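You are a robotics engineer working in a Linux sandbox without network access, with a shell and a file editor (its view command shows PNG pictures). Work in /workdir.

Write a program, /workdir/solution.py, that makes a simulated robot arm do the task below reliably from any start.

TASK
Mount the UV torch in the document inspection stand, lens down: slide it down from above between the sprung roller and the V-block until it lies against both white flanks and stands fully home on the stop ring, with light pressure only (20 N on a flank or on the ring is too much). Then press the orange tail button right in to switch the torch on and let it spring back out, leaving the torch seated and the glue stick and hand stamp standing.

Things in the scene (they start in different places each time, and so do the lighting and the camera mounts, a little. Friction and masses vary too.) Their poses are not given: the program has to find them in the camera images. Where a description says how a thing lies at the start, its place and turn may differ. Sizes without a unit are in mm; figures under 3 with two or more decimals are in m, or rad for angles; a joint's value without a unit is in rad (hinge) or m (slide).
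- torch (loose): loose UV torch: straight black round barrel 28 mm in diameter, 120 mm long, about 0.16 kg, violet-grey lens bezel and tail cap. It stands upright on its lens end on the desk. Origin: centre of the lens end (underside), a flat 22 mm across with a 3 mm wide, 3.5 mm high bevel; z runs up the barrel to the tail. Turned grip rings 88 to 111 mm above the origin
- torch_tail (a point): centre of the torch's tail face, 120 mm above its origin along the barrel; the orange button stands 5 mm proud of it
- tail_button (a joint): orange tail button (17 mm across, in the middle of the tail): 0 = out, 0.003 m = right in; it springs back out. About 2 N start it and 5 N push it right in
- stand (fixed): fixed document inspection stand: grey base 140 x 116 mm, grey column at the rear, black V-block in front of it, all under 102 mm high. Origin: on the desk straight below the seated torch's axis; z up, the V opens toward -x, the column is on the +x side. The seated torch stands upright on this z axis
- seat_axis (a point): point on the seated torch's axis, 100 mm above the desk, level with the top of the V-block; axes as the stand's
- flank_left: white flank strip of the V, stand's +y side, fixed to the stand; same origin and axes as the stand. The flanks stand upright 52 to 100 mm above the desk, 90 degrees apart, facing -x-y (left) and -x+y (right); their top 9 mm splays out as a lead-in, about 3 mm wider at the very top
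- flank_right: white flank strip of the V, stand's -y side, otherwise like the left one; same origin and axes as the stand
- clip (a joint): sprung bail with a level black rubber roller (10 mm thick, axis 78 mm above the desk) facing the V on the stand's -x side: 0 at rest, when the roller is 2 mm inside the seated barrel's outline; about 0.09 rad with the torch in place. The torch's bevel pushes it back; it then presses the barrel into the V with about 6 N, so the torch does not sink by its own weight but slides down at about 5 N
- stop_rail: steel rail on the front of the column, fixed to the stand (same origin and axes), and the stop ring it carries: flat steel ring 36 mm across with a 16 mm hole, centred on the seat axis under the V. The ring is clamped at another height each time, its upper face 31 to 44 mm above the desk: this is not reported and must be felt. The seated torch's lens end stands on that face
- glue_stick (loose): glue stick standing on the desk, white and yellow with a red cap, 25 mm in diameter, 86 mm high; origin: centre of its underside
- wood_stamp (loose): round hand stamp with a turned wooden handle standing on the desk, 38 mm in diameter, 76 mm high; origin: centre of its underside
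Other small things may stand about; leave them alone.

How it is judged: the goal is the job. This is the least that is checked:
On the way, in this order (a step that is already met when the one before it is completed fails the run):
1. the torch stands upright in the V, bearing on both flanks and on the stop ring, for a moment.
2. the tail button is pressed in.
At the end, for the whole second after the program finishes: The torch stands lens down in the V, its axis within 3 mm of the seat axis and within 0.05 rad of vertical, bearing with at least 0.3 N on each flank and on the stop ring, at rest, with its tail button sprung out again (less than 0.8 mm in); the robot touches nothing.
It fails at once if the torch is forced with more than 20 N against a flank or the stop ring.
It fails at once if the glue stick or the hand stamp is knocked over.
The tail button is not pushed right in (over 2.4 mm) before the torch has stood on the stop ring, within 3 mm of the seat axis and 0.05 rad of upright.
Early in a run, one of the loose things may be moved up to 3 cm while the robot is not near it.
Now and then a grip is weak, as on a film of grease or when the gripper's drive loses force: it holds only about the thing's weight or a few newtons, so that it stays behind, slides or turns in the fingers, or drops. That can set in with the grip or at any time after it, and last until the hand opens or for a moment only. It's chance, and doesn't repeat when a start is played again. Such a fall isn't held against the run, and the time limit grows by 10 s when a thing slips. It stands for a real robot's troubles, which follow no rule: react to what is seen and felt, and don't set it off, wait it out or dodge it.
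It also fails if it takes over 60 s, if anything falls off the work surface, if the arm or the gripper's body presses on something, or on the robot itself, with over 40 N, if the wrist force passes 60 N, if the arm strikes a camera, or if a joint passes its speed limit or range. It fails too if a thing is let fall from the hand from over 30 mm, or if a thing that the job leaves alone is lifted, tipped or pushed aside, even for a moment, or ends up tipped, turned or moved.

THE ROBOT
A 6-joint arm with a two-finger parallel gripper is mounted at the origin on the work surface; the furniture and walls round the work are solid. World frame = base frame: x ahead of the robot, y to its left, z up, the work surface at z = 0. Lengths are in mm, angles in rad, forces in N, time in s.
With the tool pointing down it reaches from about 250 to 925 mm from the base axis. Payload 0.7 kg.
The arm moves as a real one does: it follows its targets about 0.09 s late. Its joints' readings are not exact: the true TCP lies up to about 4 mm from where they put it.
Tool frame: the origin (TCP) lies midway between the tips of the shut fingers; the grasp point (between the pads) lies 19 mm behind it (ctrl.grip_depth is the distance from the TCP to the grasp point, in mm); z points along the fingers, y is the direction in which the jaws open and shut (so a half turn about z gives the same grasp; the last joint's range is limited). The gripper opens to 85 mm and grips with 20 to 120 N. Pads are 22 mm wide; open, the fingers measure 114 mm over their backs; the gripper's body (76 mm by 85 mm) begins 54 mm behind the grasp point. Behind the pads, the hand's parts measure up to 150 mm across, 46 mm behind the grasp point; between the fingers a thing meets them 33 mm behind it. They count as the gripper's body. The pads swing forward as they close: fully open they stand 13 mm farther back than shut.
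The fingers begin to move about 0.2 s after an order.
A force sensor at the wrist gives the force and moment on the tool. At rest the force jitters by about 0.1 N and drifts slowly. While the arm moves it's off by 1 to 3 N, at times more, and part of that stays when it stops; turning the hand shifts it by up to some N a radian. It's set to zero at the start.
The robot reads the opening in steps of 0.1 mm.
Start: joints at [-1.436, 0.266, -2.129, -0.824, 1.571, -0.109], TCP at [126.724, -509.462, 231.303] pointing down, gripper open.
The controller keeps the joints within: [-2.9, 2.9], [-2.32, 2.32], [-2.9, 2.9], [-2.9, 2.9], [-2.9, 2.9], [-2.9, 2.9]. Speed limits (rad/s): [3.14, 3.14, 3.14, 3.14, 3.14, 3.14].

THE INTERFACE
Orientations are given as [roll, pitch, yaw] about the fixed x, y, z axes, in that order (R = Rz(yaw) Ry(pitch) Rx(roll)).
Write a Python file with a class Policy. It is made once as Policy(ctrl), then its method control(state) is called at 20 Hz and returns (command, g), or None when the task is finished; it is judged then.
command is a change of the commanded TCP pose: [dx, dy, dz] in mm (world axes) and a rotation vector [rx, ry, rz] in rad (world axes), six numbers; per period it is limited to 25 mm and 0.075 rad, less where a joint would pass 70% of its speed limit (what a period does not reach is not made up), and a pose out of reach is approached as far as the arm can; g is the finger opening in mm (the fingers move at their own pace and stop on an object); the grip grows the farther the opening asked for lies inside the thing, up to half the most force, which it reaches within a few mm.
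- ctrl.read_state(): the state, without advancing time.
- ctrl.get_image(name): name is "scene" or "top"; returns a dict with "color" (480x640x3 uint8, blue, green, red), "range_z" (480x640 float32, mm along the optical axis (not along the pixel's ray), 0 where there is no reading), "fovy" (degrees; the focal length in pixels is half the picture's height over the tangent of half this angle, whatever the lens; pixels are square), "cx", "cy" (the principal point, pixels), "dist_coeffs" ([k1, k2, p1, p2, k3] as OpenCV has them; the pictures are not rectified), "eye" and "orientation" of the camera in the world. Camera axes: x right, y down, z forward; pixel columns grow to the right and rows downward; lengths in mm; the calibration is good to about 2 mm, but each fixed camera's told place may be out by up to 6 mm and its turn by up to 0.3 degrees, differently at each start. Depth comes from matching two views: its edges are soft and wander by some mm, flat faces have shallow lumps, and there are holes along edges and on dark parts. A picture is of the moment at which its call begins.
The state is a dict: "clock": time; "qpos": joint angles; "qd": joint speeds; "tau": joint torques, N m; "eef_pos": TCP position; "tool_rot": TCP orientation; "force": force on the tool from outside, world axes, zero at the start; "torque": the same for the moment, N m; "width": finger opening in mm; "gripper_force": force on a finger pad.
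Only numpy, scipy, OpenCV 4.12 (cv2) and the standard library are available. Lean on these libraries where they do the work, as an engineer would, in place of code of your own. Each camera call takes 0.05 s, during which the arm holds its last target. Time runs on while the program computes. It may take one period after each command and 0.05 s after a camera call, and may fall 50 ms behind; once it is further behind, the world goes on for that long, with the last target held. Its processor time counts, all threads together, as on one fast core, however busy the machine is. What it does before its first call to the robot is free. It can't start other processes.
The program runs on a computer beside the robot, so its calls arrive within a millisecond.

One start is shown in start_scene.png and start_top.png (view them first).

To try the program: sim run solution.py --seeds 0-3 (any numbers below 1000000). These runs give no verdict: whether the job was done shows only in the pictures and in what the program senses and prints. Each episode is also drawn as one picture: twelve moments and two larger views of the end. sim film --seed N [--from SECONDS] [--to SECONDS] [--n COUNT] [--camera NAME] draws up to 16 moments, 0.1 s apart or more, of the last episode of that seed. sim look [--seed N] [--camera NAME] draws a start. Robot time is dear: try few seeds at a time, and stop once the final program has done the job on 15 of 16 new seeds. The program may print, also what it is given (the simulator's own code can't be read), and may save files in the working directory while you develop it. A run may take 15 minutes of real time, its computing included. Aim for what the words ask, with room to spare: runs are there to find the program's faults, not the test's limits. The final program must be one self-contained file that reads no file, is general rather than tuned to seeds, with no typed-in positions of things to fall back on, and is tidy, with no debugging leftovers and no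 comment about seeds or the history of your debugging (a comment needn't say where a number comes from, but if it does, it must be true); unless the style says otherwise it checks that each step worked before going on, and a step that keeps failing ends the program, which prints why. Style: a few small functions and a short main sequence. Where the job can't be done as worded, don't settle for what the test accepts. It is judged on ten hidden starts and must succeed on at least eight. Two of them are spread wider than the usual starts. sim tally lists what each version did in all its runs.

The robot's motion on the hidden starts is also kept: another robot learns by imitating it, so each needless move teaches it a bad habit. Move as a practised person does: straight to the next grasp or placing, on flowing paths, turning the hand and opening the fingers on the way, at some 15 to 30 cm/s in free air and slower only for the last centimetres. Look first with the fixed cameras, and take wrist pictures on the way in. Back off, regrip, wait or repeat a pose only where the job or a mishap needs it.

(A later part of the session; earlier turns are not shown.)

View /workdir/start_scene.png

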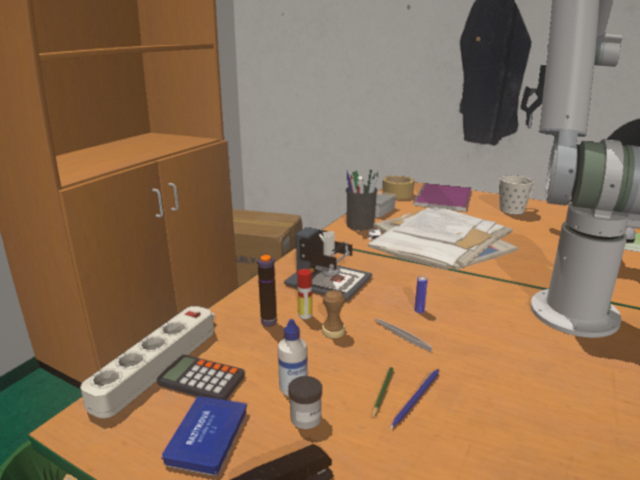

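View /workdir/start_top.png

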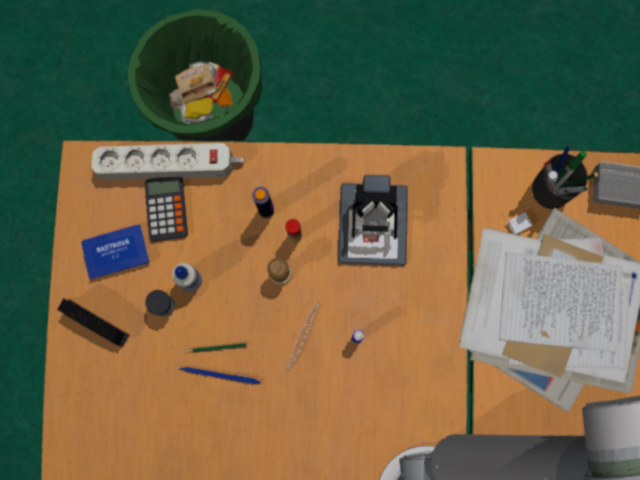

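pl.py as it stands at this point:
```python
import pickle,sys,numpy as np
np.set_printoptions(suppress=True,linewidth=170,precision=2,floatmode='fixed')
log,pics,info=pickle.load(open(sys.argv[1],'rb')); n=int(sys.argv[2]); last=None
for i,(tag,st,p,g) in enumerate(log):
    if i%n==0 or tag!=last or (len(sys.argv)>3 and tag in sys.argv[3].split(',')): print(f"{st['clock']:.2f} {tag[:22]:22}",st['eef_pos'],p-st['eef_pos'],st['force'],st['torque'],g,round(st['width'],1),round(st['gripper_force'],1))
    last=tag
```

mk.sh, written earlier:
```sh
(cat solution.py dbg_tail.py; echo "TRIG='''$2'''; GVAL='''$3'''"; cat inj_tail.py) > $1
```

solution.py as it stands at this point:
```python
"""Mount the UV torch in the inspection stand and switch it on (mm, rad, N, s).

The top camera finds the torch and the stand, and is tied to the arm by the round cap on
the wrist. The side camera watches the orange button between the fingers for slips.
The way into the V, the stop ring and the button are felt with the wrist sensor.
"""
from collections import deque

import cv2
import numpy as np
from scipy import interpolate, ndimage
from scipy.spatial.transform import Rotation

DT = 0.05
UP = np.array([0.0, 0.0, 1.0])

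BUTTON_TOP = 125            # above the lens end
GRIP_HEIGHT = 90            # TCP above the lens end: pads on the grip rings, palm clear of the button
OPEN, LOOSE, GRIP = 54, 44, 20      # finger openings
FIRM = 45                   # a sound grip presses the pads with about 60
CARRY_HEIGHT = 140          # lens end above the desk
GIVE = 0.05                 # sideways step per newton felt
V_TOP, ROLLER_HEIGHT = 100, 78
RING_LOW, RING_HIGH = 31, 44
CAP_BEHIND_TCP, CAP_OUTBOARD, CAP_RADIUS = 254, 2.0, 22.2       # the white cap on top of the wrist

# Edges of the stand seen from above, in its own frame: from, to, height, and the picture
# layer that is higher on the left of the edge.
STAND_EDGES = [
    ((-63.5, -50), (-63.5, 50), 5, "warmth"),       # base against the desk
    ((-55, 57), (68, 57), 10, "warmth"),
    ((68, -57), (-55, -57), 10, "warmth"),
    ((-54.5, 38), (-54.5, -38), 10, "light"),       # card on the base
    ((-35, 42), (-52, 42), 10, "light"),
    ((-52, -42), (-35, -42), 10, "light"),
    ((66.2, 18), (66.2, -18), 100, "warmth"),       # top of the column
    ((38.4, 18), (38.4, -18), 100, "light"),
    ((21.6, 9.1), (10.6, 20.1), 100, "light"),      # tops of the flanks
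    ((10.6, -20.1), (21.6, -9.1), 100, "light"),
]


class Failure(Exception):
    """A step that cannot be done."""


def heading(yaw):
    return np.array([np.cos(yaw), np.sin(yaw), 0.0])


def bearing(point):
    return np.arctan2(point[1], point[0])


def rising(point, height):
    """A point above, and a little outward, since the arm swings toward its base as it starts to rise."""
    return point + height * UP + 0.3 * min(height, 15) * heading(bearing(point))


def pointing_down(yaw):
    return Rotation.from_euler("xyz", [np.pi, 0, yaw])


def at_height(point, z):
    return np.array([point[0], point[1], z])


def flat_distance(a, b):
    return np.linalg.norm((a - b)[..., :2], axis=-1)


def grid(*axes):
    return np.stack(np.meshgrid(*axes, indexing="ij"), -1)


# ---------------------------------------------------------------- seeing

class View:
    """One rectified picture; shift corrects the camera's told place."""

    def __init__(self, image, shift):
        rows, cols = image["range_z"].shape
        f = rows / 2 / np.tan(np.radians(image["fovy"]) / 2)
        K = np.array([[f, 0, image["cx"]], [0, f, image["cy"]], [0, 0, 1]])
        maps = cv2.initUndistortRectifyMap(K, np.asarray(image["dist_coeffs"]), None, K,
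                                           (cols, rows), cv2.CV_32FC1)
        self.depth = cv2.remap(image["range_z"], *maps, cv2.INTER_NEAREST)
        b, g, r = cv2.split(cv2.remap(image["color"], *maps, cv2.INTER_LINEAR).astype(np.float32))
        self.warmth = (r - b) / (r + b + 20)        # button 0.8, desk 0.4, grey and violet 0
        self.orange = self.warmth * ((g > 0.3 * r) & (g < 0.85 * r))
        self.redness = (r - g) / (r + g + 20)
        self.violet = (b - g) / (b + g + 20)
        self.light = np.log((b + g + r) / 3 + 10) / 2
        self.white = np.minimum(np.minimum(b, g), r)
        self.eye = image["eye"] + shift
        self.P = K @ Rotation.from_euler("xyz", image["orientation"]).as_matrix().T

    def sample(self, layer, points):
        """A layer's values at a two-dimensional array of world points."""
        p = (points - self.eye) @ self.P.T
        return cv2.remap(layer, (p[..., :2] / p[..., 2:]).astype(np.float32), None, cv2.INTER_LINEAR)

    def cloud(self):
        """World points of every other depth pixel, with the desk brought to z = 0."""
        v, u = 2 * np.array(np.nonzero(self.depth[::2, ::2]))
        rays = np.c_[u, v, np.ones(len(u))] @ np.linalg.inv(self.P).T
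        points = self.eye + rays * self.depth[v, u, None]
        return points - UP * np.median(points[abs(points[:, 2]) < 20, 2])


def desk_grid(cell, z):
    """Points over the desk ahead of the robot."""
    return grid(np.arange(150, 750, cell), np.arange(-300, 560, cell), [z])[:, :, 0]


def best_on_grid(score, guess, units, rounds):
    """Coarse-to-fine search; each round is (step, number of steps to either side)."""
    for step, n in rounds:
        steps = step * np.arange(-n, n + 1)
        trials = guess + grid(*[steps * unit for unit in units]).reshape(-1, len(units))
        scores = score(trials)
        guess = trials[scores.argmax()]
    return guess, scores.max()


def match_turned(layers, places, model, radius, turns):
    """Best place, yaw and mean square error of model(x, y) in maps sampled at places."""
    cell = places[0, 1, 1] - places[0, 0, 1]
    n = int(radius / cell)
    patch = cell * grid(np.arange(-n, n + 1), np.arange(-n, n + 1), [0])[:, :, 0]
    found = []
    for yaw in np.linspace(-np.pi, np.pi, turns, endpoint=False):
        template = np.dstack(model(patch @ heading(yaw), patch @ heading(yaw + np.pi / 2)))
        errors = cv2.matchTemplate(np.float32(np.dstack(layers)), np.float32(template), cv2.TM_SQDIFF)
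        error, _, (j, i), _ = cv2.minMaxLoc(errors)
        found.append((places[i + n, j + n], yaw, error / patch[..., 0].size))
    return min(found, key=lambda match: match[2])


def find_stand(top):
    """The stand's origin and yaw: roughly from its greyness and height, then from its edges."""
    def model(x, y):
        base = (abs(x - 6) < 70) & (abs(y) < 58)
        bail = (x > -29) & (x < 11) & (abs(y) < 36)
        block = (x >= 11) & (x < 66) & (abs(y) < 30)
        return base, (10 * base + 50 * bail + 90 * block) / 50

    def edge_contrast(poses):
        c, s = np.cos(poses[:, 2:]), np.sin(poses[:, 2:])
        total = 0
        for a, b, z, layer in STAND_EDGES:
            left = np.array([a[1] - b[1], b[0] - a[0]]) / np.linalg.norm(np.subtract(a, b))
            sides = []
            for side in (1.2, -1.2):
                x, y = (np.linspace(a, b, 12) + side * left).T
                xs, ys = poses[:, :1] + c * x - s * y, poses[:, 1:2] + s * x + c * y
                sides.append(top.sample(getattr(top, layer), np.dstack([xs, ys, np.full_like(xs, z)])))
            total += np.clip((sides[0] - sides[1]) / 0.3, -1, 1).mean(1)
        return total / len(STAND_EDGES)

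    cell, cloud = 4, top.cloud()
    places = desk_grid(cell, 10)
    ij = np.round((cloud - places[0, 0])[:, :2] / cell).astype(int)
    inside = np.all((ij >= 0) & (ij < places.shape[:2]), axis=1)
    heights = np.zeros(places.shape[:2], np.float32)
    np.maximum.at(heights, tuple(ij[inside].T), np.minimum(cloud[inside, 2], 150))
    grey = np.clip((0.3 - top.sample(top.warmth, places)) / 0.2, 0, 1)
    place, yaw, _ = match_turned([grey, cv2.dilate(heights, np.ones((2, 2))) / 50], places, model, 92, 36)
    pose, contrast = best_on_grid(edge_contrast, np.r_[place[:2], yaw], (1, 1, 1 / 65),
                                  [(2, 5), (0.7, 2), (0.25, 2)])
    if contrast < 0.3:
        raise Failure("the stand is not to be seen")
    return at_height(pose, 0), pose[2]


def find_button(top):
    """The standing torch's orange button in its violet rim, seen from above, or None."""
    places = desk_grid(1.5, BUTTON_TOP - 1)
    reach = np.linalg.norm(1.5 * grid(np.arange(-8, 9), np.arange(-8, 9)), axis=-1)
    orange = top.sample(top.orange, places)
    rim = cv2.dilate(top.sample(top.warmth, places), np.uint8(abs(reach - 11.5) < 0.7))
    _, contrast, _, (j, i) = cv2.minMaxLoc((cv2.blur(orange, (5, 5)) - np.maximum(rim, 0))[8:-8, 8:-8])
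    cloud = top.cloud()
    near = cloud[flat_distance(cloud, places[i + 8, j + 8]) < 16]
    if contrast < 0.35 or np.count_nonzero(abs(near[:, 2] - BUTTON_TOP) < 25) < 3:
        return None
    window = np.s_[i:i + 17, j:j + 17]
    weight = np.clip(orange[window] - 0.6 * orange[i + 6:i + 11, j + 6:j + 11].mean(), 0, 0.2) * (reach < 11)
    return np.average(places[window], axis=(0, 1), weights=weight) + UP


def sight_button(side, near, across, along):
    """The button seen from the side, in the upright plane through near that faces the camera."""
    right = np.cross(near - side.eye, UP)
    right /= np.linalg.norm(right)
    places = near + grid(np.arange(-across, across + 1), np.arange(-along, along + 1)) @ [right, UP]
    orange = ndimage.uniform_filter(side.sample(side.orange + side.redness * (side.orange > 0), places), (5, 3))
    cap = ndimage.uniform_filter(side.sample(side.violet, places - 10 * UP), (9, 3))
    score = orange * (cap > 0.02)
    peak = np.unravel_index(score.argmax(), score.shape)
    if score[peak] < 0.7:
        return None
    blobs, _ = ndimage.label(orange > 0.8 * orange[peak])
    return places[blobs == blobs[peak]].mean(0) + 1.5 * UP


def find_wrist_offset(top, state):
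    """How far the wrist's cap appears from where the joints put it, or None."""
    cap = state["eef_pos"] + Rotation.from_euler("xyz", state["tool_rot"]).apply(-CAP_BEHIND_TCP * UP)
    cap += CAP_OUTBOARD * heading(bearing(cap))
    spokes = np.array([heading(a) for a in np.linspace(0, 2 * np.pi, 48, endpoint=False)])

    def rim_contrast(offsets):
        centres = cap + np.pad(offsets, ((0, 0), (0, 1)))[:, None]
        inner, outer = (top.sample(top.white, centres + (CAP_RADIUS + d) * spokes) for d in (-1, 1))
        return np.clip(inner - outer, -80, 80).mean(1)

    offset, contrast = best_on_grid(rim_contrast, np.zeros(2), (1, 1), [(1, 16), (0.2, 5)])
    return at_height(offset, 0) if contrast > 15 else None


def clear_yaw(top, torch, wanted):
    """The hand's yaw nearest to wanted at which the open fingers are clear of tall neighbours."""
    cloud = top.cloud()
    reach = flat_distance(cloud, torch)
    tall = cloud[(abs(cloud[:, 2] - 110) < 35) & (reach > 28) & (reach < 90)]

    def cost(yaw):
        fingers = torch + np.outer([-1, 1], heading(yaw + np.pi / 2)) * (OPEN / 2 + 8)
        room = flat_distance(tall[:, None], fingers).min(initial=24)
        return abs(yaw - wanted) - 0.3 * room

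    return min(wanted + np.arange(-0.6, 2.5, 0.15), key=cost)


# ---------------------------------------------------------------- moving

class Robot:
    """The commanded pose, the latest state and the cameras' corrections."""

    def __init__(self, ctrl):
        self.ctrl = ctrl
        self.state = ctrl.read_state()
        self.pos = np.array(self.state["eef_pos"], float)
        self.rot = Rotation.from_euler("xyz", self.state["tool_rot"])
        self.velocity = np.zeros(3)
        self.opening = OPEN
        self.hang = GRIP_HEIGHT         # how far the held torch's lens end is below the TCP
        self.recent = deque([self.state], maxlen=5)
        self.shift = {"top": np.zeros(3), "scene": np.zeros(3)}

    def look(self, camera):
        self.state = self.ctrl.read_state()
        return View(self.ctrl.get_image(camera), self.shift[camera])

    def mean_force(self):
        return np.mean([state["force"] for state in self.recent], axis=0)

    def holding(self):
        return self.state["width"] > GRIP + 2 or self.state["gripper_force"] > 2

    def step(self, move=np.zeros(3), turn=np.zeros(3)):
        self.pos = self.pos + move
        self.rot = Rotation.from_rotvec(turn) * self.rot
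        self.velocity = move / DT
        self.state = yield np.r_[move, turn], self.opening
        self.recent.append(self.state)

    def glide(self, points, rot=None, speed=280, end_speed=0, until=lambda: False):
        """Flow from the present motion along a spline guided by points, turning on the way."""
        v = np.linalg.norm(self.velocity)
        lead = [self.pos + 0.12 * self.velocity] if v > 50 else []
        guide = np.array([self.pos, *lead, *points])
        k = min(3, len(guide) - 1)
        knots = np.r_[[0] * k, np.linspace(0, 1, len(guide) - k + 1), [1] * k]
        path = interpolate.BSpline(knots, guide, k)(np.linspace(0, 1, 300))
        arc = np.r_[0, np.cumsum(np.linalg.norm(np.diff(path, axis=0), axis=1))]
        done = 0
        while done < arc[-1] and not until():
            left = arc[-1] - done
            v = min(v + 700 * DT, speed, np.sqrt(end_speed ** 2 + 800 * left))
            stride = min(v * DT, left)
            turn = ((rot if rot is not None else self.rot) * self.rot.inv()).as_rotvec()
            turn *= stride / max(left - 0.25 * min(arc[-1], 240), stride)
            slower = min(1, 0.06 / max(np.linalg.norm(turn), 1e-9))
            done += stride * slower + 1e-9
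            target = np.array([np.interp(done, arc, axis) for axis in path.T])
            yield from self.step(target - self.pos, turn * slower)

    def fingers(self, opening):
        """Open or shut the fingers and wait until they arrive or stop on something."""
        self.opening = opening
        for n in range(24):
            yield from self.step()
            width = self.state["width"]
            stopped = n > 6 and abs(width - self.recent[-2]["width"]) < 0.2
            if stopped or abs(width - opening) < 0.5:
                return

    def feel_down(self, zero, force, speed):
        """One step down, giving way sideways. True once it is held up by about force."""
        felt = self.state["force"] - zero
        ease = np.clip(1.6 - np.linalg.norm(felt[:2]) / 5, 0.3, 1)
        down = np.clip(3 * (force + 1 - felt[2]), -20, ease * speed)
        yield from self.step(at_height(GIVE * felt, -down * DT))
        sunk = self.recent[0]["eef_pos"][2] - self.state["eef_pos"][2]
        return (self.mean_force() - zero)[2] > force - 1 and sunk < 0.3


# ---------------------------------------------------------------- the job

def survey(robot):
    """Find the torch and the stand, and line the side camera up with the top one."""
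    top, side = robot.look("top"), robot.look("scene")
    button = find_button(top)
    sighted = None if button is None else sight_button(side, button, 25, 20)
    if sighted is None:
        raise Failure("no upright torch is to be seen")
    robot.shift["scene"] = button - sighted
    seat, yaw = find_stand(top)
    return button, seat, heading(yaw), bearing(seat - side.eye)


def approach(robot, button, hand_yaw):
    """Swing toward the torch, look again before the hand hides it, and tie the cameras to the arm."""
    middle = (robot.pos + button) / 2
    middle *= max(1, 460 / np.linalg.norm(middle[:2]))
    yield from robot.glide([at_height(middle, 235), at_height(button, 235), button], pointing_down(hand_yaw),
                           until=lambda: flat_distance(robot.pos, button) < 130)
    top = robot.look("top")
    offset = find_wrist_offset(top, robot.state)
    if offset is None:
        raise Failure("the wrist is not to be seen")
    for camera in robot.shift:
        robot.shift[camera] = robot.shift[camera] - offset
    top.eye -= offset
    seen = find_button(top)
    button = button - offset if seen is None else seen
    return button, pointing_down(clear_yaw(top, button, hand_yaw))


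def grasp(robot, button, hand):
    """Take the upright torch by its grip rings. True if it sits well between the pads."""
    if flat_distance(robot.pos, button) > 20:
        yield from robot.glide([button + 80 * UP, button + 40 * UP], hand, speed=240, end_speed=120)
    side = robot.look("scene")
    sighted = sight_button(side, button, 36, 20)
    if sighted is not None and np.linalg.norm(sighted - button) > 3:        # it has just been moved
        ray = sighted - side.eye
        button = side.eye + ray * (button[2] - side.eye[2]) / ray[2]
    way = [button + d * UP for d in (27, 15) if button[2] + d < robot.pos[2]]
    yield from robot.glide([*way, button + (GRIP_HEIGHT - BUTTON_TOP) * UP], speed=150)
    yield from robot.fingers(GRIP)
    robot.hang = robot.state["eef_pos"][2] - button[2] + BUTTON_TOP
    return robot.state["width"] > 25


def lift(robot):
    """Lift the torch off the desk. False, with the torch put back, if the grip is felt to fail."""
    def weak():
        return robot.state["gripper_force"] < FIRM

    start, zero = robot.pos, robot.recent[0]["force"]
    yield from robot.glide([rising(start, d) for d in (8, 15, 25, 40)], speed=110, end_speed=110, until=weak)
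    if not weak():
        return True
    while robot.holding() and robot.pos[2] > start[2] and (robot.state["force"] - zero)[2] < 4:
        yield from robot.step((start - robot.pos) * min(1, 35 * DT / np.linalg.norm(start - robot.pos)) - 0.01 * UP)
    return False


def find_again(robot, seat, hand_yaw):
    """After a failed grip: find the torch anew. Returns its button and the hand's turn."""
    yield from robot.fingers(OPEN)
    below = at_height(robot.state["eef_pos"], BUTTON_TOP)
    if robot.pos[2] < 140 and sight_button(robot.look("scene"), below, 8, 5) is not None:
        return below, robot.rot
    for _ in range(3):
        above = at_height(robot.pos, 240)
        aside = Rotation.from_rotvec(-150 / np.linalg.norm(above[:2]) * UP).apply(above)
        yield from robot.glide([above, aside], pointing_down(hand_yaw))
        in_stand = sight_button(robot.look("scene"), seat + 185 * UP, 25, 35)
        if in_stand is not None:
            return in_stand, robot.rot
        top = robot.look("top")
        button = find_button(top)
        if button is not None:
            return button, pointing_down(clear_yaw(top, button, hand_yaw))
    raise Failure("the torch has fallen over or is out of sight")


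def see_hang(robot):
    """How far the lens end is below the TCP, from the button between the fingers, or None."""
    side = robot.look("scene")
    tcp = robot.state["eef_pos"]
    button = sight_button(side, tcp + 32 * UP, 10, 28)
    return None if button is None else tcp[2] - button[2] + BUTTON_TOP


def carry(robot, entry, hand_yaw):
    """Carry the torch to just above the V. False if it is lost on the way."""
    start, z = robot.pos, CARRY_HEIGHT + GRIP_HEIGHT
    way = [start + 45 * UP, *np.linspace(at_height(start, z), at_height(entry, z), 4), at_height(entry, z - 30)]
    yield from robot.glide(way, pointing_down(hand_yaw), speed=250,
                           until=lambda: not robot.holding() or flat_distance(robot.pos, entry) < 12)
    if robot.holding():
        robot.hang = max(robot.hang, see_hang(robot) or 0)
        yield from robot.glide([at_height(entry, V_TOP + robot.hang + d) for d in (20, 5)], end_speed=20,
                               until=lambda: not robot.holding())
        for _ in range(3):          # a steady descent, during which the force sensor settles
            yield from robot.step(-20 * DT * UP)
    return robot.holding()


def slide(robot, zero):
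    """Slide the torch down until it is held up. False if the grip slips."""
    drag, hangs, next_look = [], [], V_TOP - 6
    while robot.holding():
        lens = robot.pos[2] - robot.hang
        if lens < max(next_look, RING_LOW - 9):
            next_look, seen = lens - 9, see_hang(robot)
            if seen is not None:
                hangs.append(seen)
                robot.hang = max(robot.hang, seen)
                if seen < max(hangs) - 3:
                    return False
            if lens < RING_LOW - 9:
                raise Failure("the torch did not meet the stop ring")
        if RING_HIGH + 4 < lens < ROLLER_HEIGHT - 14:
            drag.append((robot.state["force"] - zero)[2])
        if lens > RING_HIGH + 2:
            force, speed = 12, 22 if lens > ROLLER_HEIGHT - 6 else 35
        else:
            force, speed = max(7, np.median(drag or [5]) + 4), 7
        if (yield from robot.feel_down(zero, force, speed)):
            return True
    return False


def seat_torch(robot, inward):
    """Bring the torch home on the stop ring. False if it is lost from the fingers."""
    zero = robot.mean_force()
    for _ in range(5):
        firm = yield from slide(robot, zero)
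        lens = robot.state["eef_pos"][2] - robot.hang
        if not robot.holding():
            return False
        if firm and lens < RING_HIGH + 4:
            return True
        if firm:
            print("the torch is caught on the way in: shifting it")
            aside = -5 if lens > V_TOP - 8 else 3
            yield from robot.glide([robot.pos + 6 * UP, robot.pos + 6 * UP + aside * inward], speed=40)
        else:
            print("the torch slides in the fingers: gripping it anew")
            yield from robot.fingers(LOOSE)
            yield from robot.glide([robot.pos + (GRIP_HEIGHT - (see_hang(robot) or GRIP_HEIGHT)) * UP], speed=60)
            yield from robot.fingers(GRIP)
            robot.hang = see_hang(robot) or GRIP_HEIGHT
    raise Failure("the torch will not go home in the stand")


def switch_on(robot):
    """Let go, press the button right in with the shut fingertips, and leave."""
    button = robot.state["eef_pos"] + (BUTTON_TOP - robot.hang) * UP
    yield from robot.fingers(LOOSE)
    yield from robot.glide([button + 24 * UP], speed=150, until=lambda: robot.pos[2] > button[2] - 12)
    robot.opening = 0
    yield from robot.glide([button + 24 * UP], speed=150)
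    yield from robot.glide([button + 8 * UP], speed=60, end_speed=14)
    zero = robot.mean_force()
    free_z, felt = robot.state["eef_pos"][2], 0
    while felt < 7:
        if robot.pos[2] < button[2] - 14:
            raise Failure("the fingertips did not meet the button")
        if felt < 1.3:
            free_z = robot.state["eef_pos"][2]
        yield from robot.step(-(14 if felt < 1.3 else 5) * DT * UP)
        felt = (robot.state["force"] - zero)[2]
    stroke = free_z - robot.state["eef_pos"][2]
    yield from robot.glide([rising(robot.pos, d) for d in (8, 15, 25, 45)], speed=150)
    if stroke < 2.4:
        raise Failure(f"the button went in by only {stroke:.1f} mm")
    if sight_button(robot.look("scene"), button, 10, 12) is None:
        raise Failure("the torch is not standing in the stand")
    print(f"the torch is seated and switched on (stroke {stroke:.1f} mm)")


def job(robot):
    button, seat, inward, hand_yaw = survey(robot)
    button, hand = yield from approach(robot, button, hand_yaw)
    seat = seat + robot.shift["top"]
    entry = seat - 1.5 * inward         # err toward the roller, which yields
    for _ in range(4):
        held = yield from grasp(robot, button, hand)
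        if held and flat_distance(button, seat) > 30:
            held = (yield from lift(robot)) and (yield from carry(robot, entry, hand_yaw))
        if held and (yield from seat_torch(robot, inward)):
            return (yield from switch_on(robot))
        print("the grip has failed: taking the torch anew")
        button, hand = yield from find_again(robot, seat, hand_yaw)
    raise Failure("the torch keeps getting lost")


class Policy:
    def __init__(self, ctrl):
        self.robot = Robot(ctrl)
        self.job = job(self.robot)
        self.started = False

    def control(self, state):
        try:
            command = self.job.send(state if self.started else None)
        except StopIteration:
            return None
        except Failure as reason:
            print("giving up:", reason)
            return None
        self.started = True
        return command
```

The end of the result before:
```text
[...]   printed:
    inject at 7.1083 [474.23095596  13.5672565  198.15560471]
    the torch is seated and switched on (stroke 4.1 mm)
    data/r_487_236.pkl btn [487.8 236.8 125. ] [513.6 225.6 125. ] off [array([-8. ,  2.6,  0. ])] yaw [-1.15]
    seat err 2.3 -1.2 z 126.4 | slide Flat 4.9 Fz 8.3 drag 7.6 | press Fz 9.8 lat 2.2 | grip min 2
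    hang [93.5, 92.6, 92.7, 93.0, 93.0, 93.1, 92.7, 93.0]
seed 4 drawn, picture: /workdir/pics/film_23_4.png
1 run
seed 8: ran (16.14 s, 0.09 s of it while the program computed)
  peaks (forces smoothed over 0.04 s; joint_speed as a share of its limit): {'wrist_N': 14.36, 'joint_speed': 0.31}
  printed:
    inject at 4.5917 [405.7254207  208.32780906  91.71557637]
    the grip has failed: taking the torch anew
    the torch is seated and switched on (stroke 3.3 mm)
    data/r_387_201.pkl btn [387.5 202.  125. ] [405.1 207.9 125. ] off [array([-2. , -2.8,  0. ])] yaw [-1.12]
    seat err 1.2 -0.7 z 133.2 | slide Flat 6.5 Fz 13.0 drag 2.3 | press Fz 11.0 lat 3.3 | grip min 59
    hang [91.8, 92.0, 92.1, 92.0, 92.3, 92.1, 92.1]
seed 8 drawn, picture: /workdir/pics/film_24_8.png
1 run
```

```bash
cd /workdir; python3 pl.py data/r_487_236.pkl 1 | awk '$1>10.4 && $1<12.6' | cut -c1-135; echo; python3 pl.py data/r_387_201.pkl 1 | awk '$1>4.4 && $1<9.9' | awk '$1<7 || $1>9' | cut -c1-135;  python3 pl.py data/r_387_201.pkl 1 | tail -24 | cut -c1-135
```

```text
10.41 seat_torch/slide/feel_ [477.24  13.48 135.31] [ 0.09  0.04 -1.36] [-0.31 -1.69  0.83] [-0.30  0.04 -0.00] 20 28.0 2.9
10.46 seat_torch/slide/feel_ [477.25  13.48 134.97] [ 0.05 -0.04 -1.37] [-0.17 -1.81  1.02] [-0.30  0.06  0.00] 20 28.0 2.9
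10.51 seat_torch/slide/feel_ [477.25  13.48 134.63] [ 0.01 -0.11 -1.38] [-0.26 -1.79  1.02] [-0.30  0.04 -0.01] 20 28.0 2.8
10.56 seat_torch/slide/feel_ [477.25  13.48 134.30] [ 0.01 -0.20 -1.40] [ 0.31 -1.90  0.88] [-0.29  0.03 -0.01] 20 28.0 2.8
10.61 seat_torch/slide/feel_ [477.24  13.48 133.96] [ 0.00 -0.27 -1.41] [ 0.06 -1.60  1.21] [-0.29  0.03 -0.02] 20 28.0 2.8
10.66 seat_torch/slide/feel_ [477.23  13.48 133.63] [-0.01 -0.34 -1.42] [ 0.05 -1.78  1.09] [-0.28  0.04 -0.01] 20 28.0 2.9
10.71 seat_torch/slide/feel_ [477.23  13.48 133.28] [-0.02 -0.42 -1.43] [ 0.12 -1.74  1.05] [-0.28  0.02 -0.02] 20 28.0 2.9
10.76 seat_torch/slide/feel_ [477.22  13.48 132.94] [-0.03 -0.50 -1.44] [ 0.13 -1.82  1.00] [-0.30  0.02 -0.01] 20 28.0 2.9
10.81 seat_torch/slide/feel_ [477.21  13.48 132.60] [-0.05 -0.59 -1.45] [ 0.07 -2.01  0.80] [-0.30  0.01 -0.01] 20 28.0 2.9
10.86 seat_torch/slide/feel_ [477.20  13.50 132.25] [-0.05 -0.69 -1.45] [ 0.12 -1.84  1.05] [-0.31  0.03 -0.01] 20 28.0 2.9
10.91 seat_torch/slide/feel_ [477.18  13.55 131.90] [-0.05 -0.81 -1.45] [-0.00 -1.76  1.11] [-0.32  0.01 -0.02] 20 28.0 2.8
10.96 seat_torch/slide/feel_ [477.17  13.56 131.55] [-0.05 -0.91 -1.45] [ 0.16 -1.77  1.18] [-0.32  0.02 -0.01] 20 28.0 2.8
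11.01 seat_torch/slide/feel_ [477.15  13.58 131.20] [-0.06 -1.00 -1.45] [-0.06 -1.64  1.15] [-0.32  0.02 -0.03] 20 28.0 2.8
11.06 seat_torch/slide/feel_ [477.13  13.60 130.85] [-0.06 -1.08 -1.45] [ 0.11 -1.60  1.18] [-0.33  0.00 -0.01] 20 28.0 2.8
11.11 seat_torch/slide/feel_ [477.12  13.61 130.51] [-0.06 -1.18 -1.45] [ 0.12 -1.93  0.96] [-0.31  0.01 -0.02] 20 28.0 2.8
11.16 seat_torch/slide/feel_ [477.11  13.63 130.16] [-0.07 -1.27 -1.46] [ 0.12 -1.88  1.21] [-0.31  0.01 -0.02] 20 28.0 2.8
11.26 seat_torch/slide/feel_ [477.33  13.34 129.79] [-0.30 -1.03 -1.44] [ 0.11 -0.96  2.91] [-0.15 -0.02  0.00] 20 28.0 2.5
11.31 seat_torch/slide/feel_ [477.49  13.12 129.73] [-0.45 -0.83 -1.73] [ 0.58 -0.79  2.91] [-0.09 -0.07  0.00] 20 28.0 2.4
11.36 seat_torch/slide/feel_ [477.68  12.88 129.63] [-0.65 -0.62 -1.98] [ 0.38 -0.70  4.01] [-0.05 -0.07 -0.01] 20 28.0 2.3
11.41 seat_torch/slide/feel_ [477.80  12.66 129.42] [-0.77 -0.40 -2.05] [ 0.48 -0.36  4.60] [-0.05 -0.11  0.00] 20 28.0 2.3
11.46 seat_torch/slide/feel_ [477.84  12.49 129.11] [-0.79 -0.23 -1.96] [ 0.85 -0.19  5.05] [ 0.00 -0.15  0.00] 20 28.0 2.4
11.51 seat_torch/slide/feel_ [477.84  12.39 128.78] [-0.75 -0.10 -1.81] [1.14 0.44 5.27] [ 0.10 -0.18 -0.00] 20 28.0 2.6
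11.56 seat_torch/slide/feel_ [477.84  12.34 128.48] [-0.74 -0.01 -1.66] [0.78 0.53 5.59] [ 0.15 -0.19  0.00] 20 28.0 2.7
11.61 seat_torch/slide/feel_ [477.85  12.33 128.25] [-0.73  0.03 -1.56] [0.79 0.34 5.61] [ 0.13 -0.16 -0.01] 20 28.0 2.7
11.66 seat_torch/slide/feel_ [477.86  12.33 128.06] [-0.71  0.07 -1.51] [0.94 0.49 5.62] [ 0.11 -0.15  0.02] 20 28.0 2.8
11.71 seat_torch/slide/feel_ [477.86  12.33 127.91] [-0.69  0.10 -1.49] [0.98 0.24 5.61] [ 0.10 -0.14  0.00] 20 28.0 2.8
11.76 seat_torch/slide/feel_ [477.87  12.32 127.77] [-0.69  0.12 -1.46] [0.58 0.24 5.75] [ 0.09 -0.12 -0.01] 20 28.0 2.8
11.81 seat_torch/slide/feel_ [477.87  12.32 127.63] [-0.68  0.14 -1.41] [0.78 0.16 5.99] [ 0.08 -0.10 -0.00] 20 28.0 2.8
11.86 seat_torch/slide/feel_ [477.87  12.32 127.50] [-0.67  0.16 -1.36] [0.57 0.10 5.91] [ 0.07 -0.10  0.00] 20 28.0 2.8
11.91 seat_torch/slide/feel_ [477.88  12.32 127.38] [-0.68  0.18 -1.35] [0.38 0.03 5.84] [ 0.06 -0.09 -0.00] 20 28.0 2.8
11.96 seat_torch/slide/feel_ [477.88  12.32 127.29] [-0.68  0.19 -1.32] [0.40 0.02 6.09] [ 0.05 -0.07 -0.00] 20 28.0 2.9
12.01 seat_torch/slide/feel_ [477.88  12.32 127.20] [-0.68  0.20 -1.33] [ 0.55 -0.08  5.89] [ 0.05 -0.09  0.01] 20 28.0 2.9
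12.06 seat_torch/slide/feel_ [477.88  12.32 127.12] [-0.68  0.21 -1.36] [ 0.33 -0.03  5.76] [ 0.04 -0.08  0.02] 20 28.0 2.9
12.11 seat_torch/slide/feel_ [477.88  12.32 127.04] [-0.69  0.21 -1.37] [ 0.40 -0.13  5.91] [ 0.04 -0.09  0.00] 20 28.0 2.9
12.16 seat_torch/slide/feel_ [477.88  12.31 126.95] [-0.69  0.23 -1.36] [ 0.49 -0.01  5.97] [ 0.04 -0.07  0.01] 20 28.0 2.9
12.21 seat_torch/slide/feel_ [477.88  12.31 126.85] [-0.70  0.24 -1.35] [ 0.17 -0.02  5.91] [ 0.05 -0.07  0.00] 20 28.0 2.9
12.26 seat_torch/slide/feel_ [477.88  12.31 126.76] [-0.69  0.27 -1.34] [0.54 0.30 6.00] [ 0.05 -0.08  0.00] 20 28.0 2.9
12.31 seat_torch/slide/feel_ [477.88  12.31 126.68] [-0.69  0.27 -1.34] [ 0.47 -0.22  5.92] [ 0.04 -0.07 -0.01] 20 28.0 2.9
12.36 seat_torch/slide/feel_ [477.88  12.31 126.59] [-0.69  0.27 -1.33] [ 0.46 -0.13  6.06] [ 0.05 -0.07 -0.00] 20 28.0 2.9
12.41 seat_torch/slide/feel_ [477.89  12.31 126.51] [-0.70  0.28 -1.28] [ 0.43 -0.14  6.29] [ 0.04 -0.07 -0.02] 20 28.0 2.9
12.46 seat_torch/slide/feel_ [477.88  12.31 126.43] [-0.69  0.28 -1.27] [ 0.53 -0.12  6.04] [ 0.03 -0.07 -0.01] 20 28.0 2.9
12.51 seat_torch/slide/feel_ [477.89  12.31 126.37] [-0.68  0.29 -1.27] [ 0.60 -0.17  6.17] [ 0.04 -0.07 -0.00] 20 28.0 2.9
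12.56 switch_on/fingers      [477.89  12.31 126.32] [-0.69  0.29 -1.21] [ 0.30 -0.08  5.95] [ 0.03 -0.07 -0.01] 44 28.0 2.9

4.44 grasp/fingers          [405.52 208.27  91.85] [-0.47 -0.39 -1.85] [ 0.61 -0.17  0.30] [ 0.03 -0.01 -0.02] 20 40.7 0.0
4.49 grasp/fingers          [405.41 208.22  91.64] [-0.36 -0.34 -1.64] [ 0.58 -0.33  0.06] [ 0.02 -0.01 -0.01] 20 33.3 0.0
4.54 grasp/fingers          [405.67 208.31  91.72] [-0.62 -0.42 -1.72] [2.61 0.76 6.91] [-0.04  0.05 -0.01] 20 26.5 60.9
4.59 lift/glide             [405.73 208.33  91.72] [-0.23 -0.21 -0.04] [0.17 0.09 5.54] [-0.06  0.14 -0.02] 20 26.5 59.7
4.64 lift/glide             [405.72 208.33  91.71] [0.66 0.24 3.33] [-0.00 -0.26  6.88] [-0.06  0.14 -0.00] 20 26.5 59.8
4.69 lift/glide             [405.69 208.32  91.70] [1.94 0.89 8.39] [1.24 0.26 8.08] [ 0.05 -0.15 -0.02] 20 26.5 60.1
4.74 lift/glide             [404.51 207.89  91.76] [ 4.05  1.80 13.73] [1.86 0.42 0.47] [ 0.11 -0.24 -0.01] 20 26.5 59.5
4.79 lift/glide             [402.62 207.20  92.74] [ 6.30  2.67 18.23] [-0.19 -0.34 -3.36] [-0.02  0.06 -0.02] 20 26.5 59.1
4.84 lift                   [402.78 207.26  96.53] [ 5.83  2.45 12.72] [ 0.74  0.41 -1.90] [ 0.02  0.01 -0.01] 20 27.8 2.9
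4.89 lift                   [404.03 207.72 101.89] [4.26 1.83 5.64] [ 0.85 -0.21 -0.89] [ 0.03 -0.00 -0.01] 20 28.0 1.9
4.94 lift                   [405.62 208.30 105.99] [ 2.36  1.09 -0.19] [0.54 0.56 0.13] [ 0.03 -0.04 -0.02] 20 28.0 1.9
4.99 lift                   [406.07 208.45 106.72] [ 1.59  0.77 -2.65] [ 0.29 -0.21 -2.34] [ 0.01 -0.03  0.00] 20 28.0 1.9
5.04 lift                   [406.31 208.55 106.65] [ 1.03  0.51 -4.29] [-0.17 -0.44 -1.68] [-0.03  0.07 -0.01] 20 28.0 1.5
5.09 lift                   [407.29 208.90 106.29] [-0.26 -0.00 -5.66] [ 0.45 -0.07 -1.09] [ 0.02 -0.03 -0.01] 20 28.0 1.5
5.14 lift                   [408.18 209.23 105.29] [-1.48 -0.49 -6.38] [ 0.51 -0.30 -1.48] [-0.00  0.01 -0.01] 20 28.0 1.5
5.19 lift                   [408.83 209.46 103.86] [-2.44 -0.89 -6.67] [ 0.81 -0.21 -1.21] [ 0.03 -0.05 -0.00] 20 28.0 1.5
5.24 lift                   [408.70 209.36 102.00] [-2.63 -0.95 -6.54] [ 0.87  0.14 -1.57] [ 0.02 -0.03 -0.01] 20 28.0 1.5
5.29 lift                   [408.00 209.10  99.90] [-2.25 -0.86 -6.16] [ 0.59  0.12 -1.81] [ 0.01 -0.00 -0.01] 20 28.0 1.5
5.34 lift                   [407.25 208.83  97.83] [-1.82 -0.75 -5.82] [ 0.20 -0.17 -1.64] [ 0.01  0.01 -0.01] 20 28.0 1.5
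5.39 lift                   [406.62 208.60  95.88] [-1.51 -0.69 -5.58] [ 0.17 -0.19 -2.08] [ 0.02  0.00 -0.01] 20 28.0 1.5
5.44 lift                   [406.09 208.41  94.00] [-1.04 -0.53 -4.01] [ 0.51 -0.29 -1.57] [ 0.01 -0.00 -0.01] 20 28.0 1.5
5.49 find_again/fingers     [405.59 208.23  92.19] [-0.54 -0.34 -2.20] [ 0.55  0.02 -1.77] [ 0.02 -0.00 -0.00] 54 28.0 1.5
5.54 find_again/fingers     [405.46 208.18  91.10] [-0.41 -0.29 -1.11] [-0.29 -0.42  3.34] [-0.03  0.10  0.00] 54 28.0 1.8
5.59 find_again/fingers     [405.67 208.25  90.92] [-0.62 -0.37 -0.93] [-0.12 -0.36  4.47] [-0.10  0.20 -0.01] 54 28.0 2.2
5.64 find_again/fingers     [405.65 208.24  90.91] [-0.60 -0.36 -0.92] [-0.16 -0.28  4.48] [-0.09  0.18 -0.02] 54 28.0 2.2
5.69 find_again/fingers     [405.59 208.22  90.90] [-0.54 -0.34 -0.91] [ 0.03 -0.25  4.68] [-0.10  0.17 -0.01] 54 28.0 2.1
5.74 find_again/fingers     [405.36 208.14  90.78] [-0.31 -0.26 -0.79] [ 0.27 -0.00  0.29] [ 0.02 -0.00 -0.01] 54 33.9 0.0
5.79 find_again/fingers     [405.21 208.08  90.71] [-0.15 -0.20 -0.72] [ 0.68  0.01 -0.06] [ 0.01  0.01 -0.01] 54 41.1 0.0
5.84 find_again/fingers     [405.15 208.07  90.69] [-0.10 -0.18 -0.70] [ 0.66 -0.08 -0.01] [ 0.01 -0.01 -0.01] 54 48.7 0.0
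5.89 grasp/glide            [405.15 208.07  90.69] [ 0.00  0.00 -0.69] [ 0.57 -0.20  0.20] [ 0.00 -0.00 -0.01] 54 53.7 0.0
6.04 grasp/fingers          [405.15 208.07  90.69] [ 0.00 -0.00 -0.69] [ 0.60 -0.10  0.10] [ 0.00 -0.01 -0.00] 20 54.0 0.0
6.09 grasp/fingers          [405.15 208.06  90.69] [ 0.00  0.00 -0.69] [ 0.41 -0.25  0.09] [ 0.01 -0.00 -0.01] 20 54.0 0.0
6.14 grasp/fingers          [405.15 208.07  90.69] [ 0.00 -0.00 -0.69] [ 0.54 -0.06  0.10] [ 0.01 -0.01 -0.02] 20 54.0 0.0
6.19 grasp/fingers          [405.15 208.06  90.69] [ 0.00  0.00 -0.69] [ 0.46 -0.09  0.11] [ 0.01 -0.01 -0.01] 20 54.0 0.0
6.24 grasp/fingers          [405.15 208.06  90.69] [ 0.00  0.00 -0.69] [ 0.47 -0.25 -0.03] [ 0.01 -0.01 -0.01] 20 54.0 0.0
6.29 grasp/fingers          [405.15 208.06  90.69] [-0.00  0.00 -0.69] [ 0.54 -0.05  0.07] [ 0.01 -0.01 -0.02] 20 48.1 0.0
6.34 grasp/fingers          [405.15 208.06  90.69] [ 0.00  0.00 -0.69] [0.70 0.00 0.04] [ 0.01 -0.00 -0.01] 20 40.7 0.0
6.39 grasp/fingers          [405.09 208.04  90.64] [ 0.06  0.02 -0.64] [0.67 0.09 0.04] [ 0.01 -0.00 -0.01] 20 33.3 0.0
6.44 grasp/fingers          [405.23 208.08  90.79] [-0.08 -0.01 -0.79] [ 1.10 -0.59 12.36] [-0.19  0.29 -0.03] 20 26.5 60.9
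6.49 lift/glide             [405.20 208.08  90.76] [0.40 0.22 0.92] [-0.83 -0.78 14.62] [-0.21  0.40 -0.01] 20 26.5 59.6
6.54 lift/glide             [405.19 208.07  90.76] [1.29 0.68 4.27] [-0.77 -1.01 14.67] [-0.21  0.39 -0.02] 20 26.5 59.6
6.59 lift/glide             [405.06 208.03  90.78] [2.67 1.36 9.31] [ 1.85 -0.07 10.95] [ 0.07 -0.22 -0.01] 20 26.5 59.3
6.64 lift/glide             [403.80 207.57  90.89] [ 4.86  2.30 14.60] [1.46 0.49 0.85] [ 0.10 -0.24 -0.02] 20 26.5 58.8
6.69 lift/glide             [402.05 206.94  92.00] [ 6.97  3.12 18.97] [ 0.04 -0.08 -3.66] [-0.02  0.06 -0.02] 20 26.5 59.0
6.74 lift/glide             [402.31 207.03  95.87] [ 6.81  3.07 20.60] [ 0.71  0.18 -2.20] [ 0.00  0.01 -0.01] 20 26.5 59.0
6.79 lift/glide             [403.42 207.44 101.28] [ 5.72  2.68 20.69] [ 0.57  0.22 -1.71] [ 0.02 -0.03 -0.01] 20 26.5 59.0
6.84 lift/glide             [404.18 207.71 107.01] [ 4.97  2.41 20.46] [ 0.28 -0.33 -2.03] [ 0.02 -0.05 -0.02] 20 26.5 59.0
6.89 lift/glide             [404.48 207.82 112.65] [ 4.67  2.30 17.35] [ 0.39 -0.27 -1.14] [ 0.02 -0.03 -0.00] 20 26.5 59.0
6.94 carry/glide            [404.63 207.88 118.18] [ 4.52  2.24 16.11] [ 0.21  0.08 -0.72] [ 0.00  0.01 -0.00] 20 26.5 59.0
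6.99 carry/glide            [404.98 208.00 122.95] [ 4.18  2.12 17.36] [ 1.19  0.01 -0.93] [ 0.02 -0.03 -0.02] 20 26.5 59.0
9.04 seat_torch/slide/feel_ [434.44  90.24 184.14] [-0.17  0.66 -3.55] [ 0.97 -0.02 -1.46] [ 0.02 -0.02 -0.00] 20 26.5 59.0
9.09 seat_torch/slide/feel_ [434.43  90.35 183.11] [-0.16  0.54 -3.62] [ 0.60 -0.26 -0.97] [ 0.02 -0.02 -0.02] 20 26.5 59.0
9.14 seat_torch/slide/feel_ [434.37  90.43 181.95] [-0.09  0.45 -3.56] [ 0.78 -0.45 -1.35] [ 0.02 -0.00 -0.00] 20 26.5 59.0
9.19 seat_torch/slide/feel_ [434.34  90.49 180.79] [-0.06  0.41 -3.50] [ 0.53  0.04 -1.99] [ 0.01 -0.00  0.00] 20 26.5 59.0
9.24 seat_torch/slide/feel_ [434.32  90.52 179.65] [-0.06  0.40 -3.46] [ 0.38  0.07 -1.44] [ 0.03 -0.00  0.00] 20 26.5 59.0
9.29 seat_torch/slide/feel_ [434.32  90.54 178.53] [-0.05  0.39 -3.44] [ 0.68  0.00 -1.41] [ 0.01 -0.00 -0.00] 20 26.5 59.0
9.34 seat_torch/slide/feel_ [434.32  90.56 177.42] [-0.05  0.38 -3.43] [ 0.54 -0.03 -1.55] [ 0.02  0.00 -0.00] 20 26.5 59.0
9.44 seat_torch/slide/feel_ [434.18  90.57 175.51] [ 0.08  0.37 -2.61] [ 0.40 -0.03 -2.22] [0.02 0.00 0.00] 20 26.5 59.0
9.49 seat_torch/slide/feel_ [434.28  90.59 174.96] [-0.04  0.39 -3.17] [ 0.18  0.47 -1.40] [ 0.01  0.00 -0.00] 20 26.5 59.0
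9.54 seat_torch/slide/feel_ [434.41  90.62 174.22] [-0.18  0.37 -3.53] [ 0.35  0.01 -1.38] [ 0.02  0.01 -0.01] 20 26.5 59.0
9.59 seat_torch/slide/feel_ [434.40  90.64 173.20] [-0.17  0.38 -3.61] [ 0.63  0.30 -1.42] [ 0.01 -0.00 -0.00] 20 26.5 59.0
9.64 seat_torch/slide/feel_ [434.34  90.65 172.05] [-0.12  0.37 -3.56] [ 0.40 -0.12 -1.44] [ 0.03 -0.03 -0.00] 20 26.5 59.0
9.69 seat_torch/slide/feel_ [434.67  90.70 171.18] [-0.40  0.34 -3.79] [ 1.56  0.09 -0.21] [ 0.04 -0.26 -0.01] 20 26.5 59.1
9.74 seat_torch/slide/feel_ [435.08  90.75 170.38] [-0.73  0.33 -4.09] [2.12 0.48 0.40] [ 0.08 -0.43 -0.01] 20 26.5 59.2
9.79 seat_torch/slide/feel_ [435.41  90.78 169.52] [-0.94  0.31 -4.32] [3.06 0.17 1.29] [ 0.10 -0.61 -0.01] 20 26.5 59.4
9.84 seat_torch/slide/feel_ [435.77  90.82 168.66] [-1.14  0.31 -4.49] [3.86 0.58 1.84] [ 0.13 -0.80 -0.02] 20 26.5 59.4
13.64 switch_on              [437.40  89.76 171.63] [-0.40  0.38 -2.72] [ 0.69 -0.06  0.35] [ 0.01  0.00 -0.01] 0 0.0 0.0
13.69 switch_on              [437.34  89.76 170.93] [-0.34  0.39 -2.71] [0.56 0.22 0.02] [ 0.01  0.00 -0.00] 0 0.0 0.0
13.74 switch_on              [437.28  89.75 170.19] [-0.28  0.39 -2.68] [ 0.34 -0.23  0.11] [ 0.01 -0.00 -0.00] 0 0.0 0.0
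13.79 switch_on              [437.23  89.75 169.44] [-0.23  0.39 -2.62] [0.33 0.21 0.25] [ 0.02 -0.01 -0.01] 0 0.0 0.0
13.84 switch_on              [437.35  89.76 168.84] [-0.36  0.39 -2.27] [-0.27  0.12  2.58] [ 0.01  0.16 -0.01] 0 0.0 1.2
13.89 switch_on              [437.39  89.76 168.22] [-0.40  0.38 -1.90] [-0.41  0.03  3.04] [-0.01  0.20 -0.00] 0 0.0 1.5
13.94 switch_on              [437.39  89.76 167.70] [-0.39  0.38 -1.63] [-0.46  0.07  3.38] [-0.01  0.22  0.00] 0 0.0 1.7
13.99 switch_on              [437.40  89.76 167.36] [-0.40  0.38 -1.55] [-0.49  0.07  3.73] [ 0.00  0.24 -0.00] 0 0.0 1.9
14.04 switch_on              [437.40  89.76 167.12] [-0.41  0.38 -1.55] [-0.66  0.15  4.14] [ 0.00  0.24 -0.00] 0 0.0 2.0
14.09 switch_on              [437.40  89.76 166.89] [-0.40  0.38 -1.57] [-0.91  0.19  4.16] [-0.00  0.25 -0.02] 0 0.0 2.1
14.14 switch_on              [437.40  89.76 166.65] [-0.40  0.38 -1.58] [-0.81 -0.15  4.39] [ 0.00  0.23 -0.01] 0 0.0 2.2
14.19 switch_on              [437.40  89.76 166.40] [-0.40  0.38 -1.58] [-0.55 -0.11  4.90] [-0.01  0.24 -0.01] 0 0.0 2.4
14.24 switch_on              [437.44  89.76 166.17] [-0.44  0.38 -1.61] [-1.02 -0.11  7.08] [-0.01  0.34 -0.02] 0 0.0 3.6
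14.29 switch_on/glide        [437.66  89.78 166.15] [-0.10  0.48  0.34] [-1.98 -0.17  8.78] [-0.03  0.54 -0.02] 0 0.0 4.4
14.34 switch_on/glide        [437.79  89.79 166.13] [0.81 0.68 3.95] [-2.14 -0.15  9.99] [-0.04  0.60 -0.01] 0 0.0 4.9
14.39 switch_on/glide        [437.73  89.79 166.09] [2.27 0.97 9.29] [-1.28 -0.19 11.62] [-0.02  0.40 -0.01] 0 0.0 5.7
14.44 switch_on/glide        [437.04  89.73 166.26] [ 4.07  1.26 16.28] [ 1.90 -0.02  4.08] [ 0.03 -0.25 -0.01] 0 0.0 2.4
14.49 switch_on/glide        [436.53  89.69 168.07] [ 4.82  1.35 21.82] [ 2.28 -0.02  2.14] [ 0.04 -0.36 -0.02] 0 0.0 1.6
14.54 switch_on/glide        [436.55  89.69 172.20] [ 4.84  1.36 23.96] [ 0.31  0.57 -0.57] [ 0.01 -0.03 -0.01] 0 0.0 0.0
14.59 switch_on/glide        [436.86  89.72 178.25] [ 4.55  1.33 23.09] [0.86 0.42 0.02] [ 0.01 -0.02 -0.01] 0 0.0 0.0
14.64 switch_on/glide        [437.57  89.77 185.29] [ 3.83  1.28 20.11] [ 0.32 -0.68  0.08] [ 0.02 -0.01 -0.01] 0 0.0 0.0
14.69 switch_on/glide        [438.11  89.82 191.79] [ 3.30  1.24 16.49] [ 0.68 -0.52  0.51] [ 0.02 -0.00 -0.01] 0 0.0 0.0
14.74 switch_on/glide        [438.38  89.84 197.10] [ 3.03  1.21 12.46] [ 0.81 -0.14  0.25] [ 0.01 -0.01 -0.01] 0 0.0 0.0
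14.79                        [438.51  89.84 201.10] [2.90 1.21 8.46] [0.38 0.60 0.02] [-0.00 -0.01 -0.01] 0 0.0 0.0
```

```bash
cd /workdir; python3 - <<'E'
s=open('solution.py').read()
s=s.replace("0.3 * min(height, 15)","0.37 * min(height, 15)")
s=s.replace('''    button = robot.state["eef_pos"] + (BUTTON_TOP - robot.hang) * UP
    yield from robot.fingers(LOOSE)
''','''    yield from robot.fingers(LOOSE)
    hang = min(robot.hang, see_hang(robot) or robot.hang)
    button = robot.state["eef_pos"] + (BUTTON_TOP - hang) * UP
''')
open('solution.py','w').write(s)
E
sh mk.sh i1.py "'slide' in tag and z<182" "27.96";  sh mk.sh i2.py "'slide' in tag and z<150" "27.94"
cat >> i2.py <<'E'
_sw=switch_on
def switch_on(robot):
    yield from _sw(robot)
    zt=[l for l in LOG if 'switch' in l[0] and l[1]['gripper_force']>.5 and l[1]['width']<1][0][1]['eef_pos']
    yield from robot.glide([zt+20*UP,zt+8*UP],speed=60,end_speed=8)
    while robot.state['eef_pos'][2]>zt[2]+2.2: yield from robot.step(-.25*UP)
    z=robot.mean_force()
    for _ in range(200):
        f=(robot.state['force']-z)[2]
        if f>7: break
        yield from robot.step(-(.06 if f<2.2 else .15)*UP)
    yield from robot.glide([rising(robot.pos, d) for d in (8, 15, 25)], speed=150)
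E
sim run i1.py --seeds 9; sim run i2.py --seeds 10
```

```text
seed 9: ran (21.39 s, 0.09 s of it while the program computed)
  peaks (forces smoothed over 0.04 s; joint_speed as a share of its limit): {'wrist_N': 16.82, 'joint_speed': 0.24}
  printed:
    inject at 8.5917 [473.28757046  -7.28430692 181.87467653]
    the torch slides in the fingers: gripping it anew
    the torch slides in the fingers: gripping it anew
    the torch is seated and switched on (stroke 3.1 mm)
    data/r_473_325.pkl btn [473.4 325.3 125. ] [486.5 330.7 125. ] off [array([5.6, 2.2, 0. ])] yaw [-1.13]
    seat err 0.4 -0.9 z 127.5 | slide Flat 12.6 Fz 15.5 drag 2.3 | press Fz 9.9 lat 3.4 | grip min 1
    hang [92.9, 93.0, 93.0, 92.8, 92.9, 92.6, 92.5, 91.6, 82.5, 81.9, 89.3, 89.3, 82.0, 80.8, 89.5, 89.6, 89.6]
seed 9 drawn, picture: /workdir/pics/film_25_9.png
1 run
seed 10: ran (26.56 s, 0.11 s of it while the program computed)
  peaks (forces smoothed over 0.04 s; joint_speed as a share of its limit): {'wrist_N': 24.43, 'joint_speed': 0.24}
  printed:
    inject at 9.9083 [439.3699064   30.17916287 148.55324124]
    the torch slides in the fingers: gripping it anew
    the torch slides in the fingers: gripping it anew
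    the torch is seated and switched on (stroke 3.3 mm)
    data/r_472_320.pkl btn [472.4 320.1 125. ] [474.  318.9 125. ] off [array([-1.6,  1.2,  0. ])] yaw [-1.14]
    seat err 1.9 -1.6 z 125.4 | slide Flat 15.5 Fz 20.3 drag 1.7 | press Fz 10.7 lat 3.2 | grip min 2
    hang [93.0, 93.5, 93.5, 93.5, 93.1, 93.3, 93.1, 92.9, 85.7, 84.8, 89.5, 89.6, 82.2, 81.0, 90.1, 90.1, 90.0]
seed 10 drawn, picture: /workdir/pics/film_26_10.png
1 run
```

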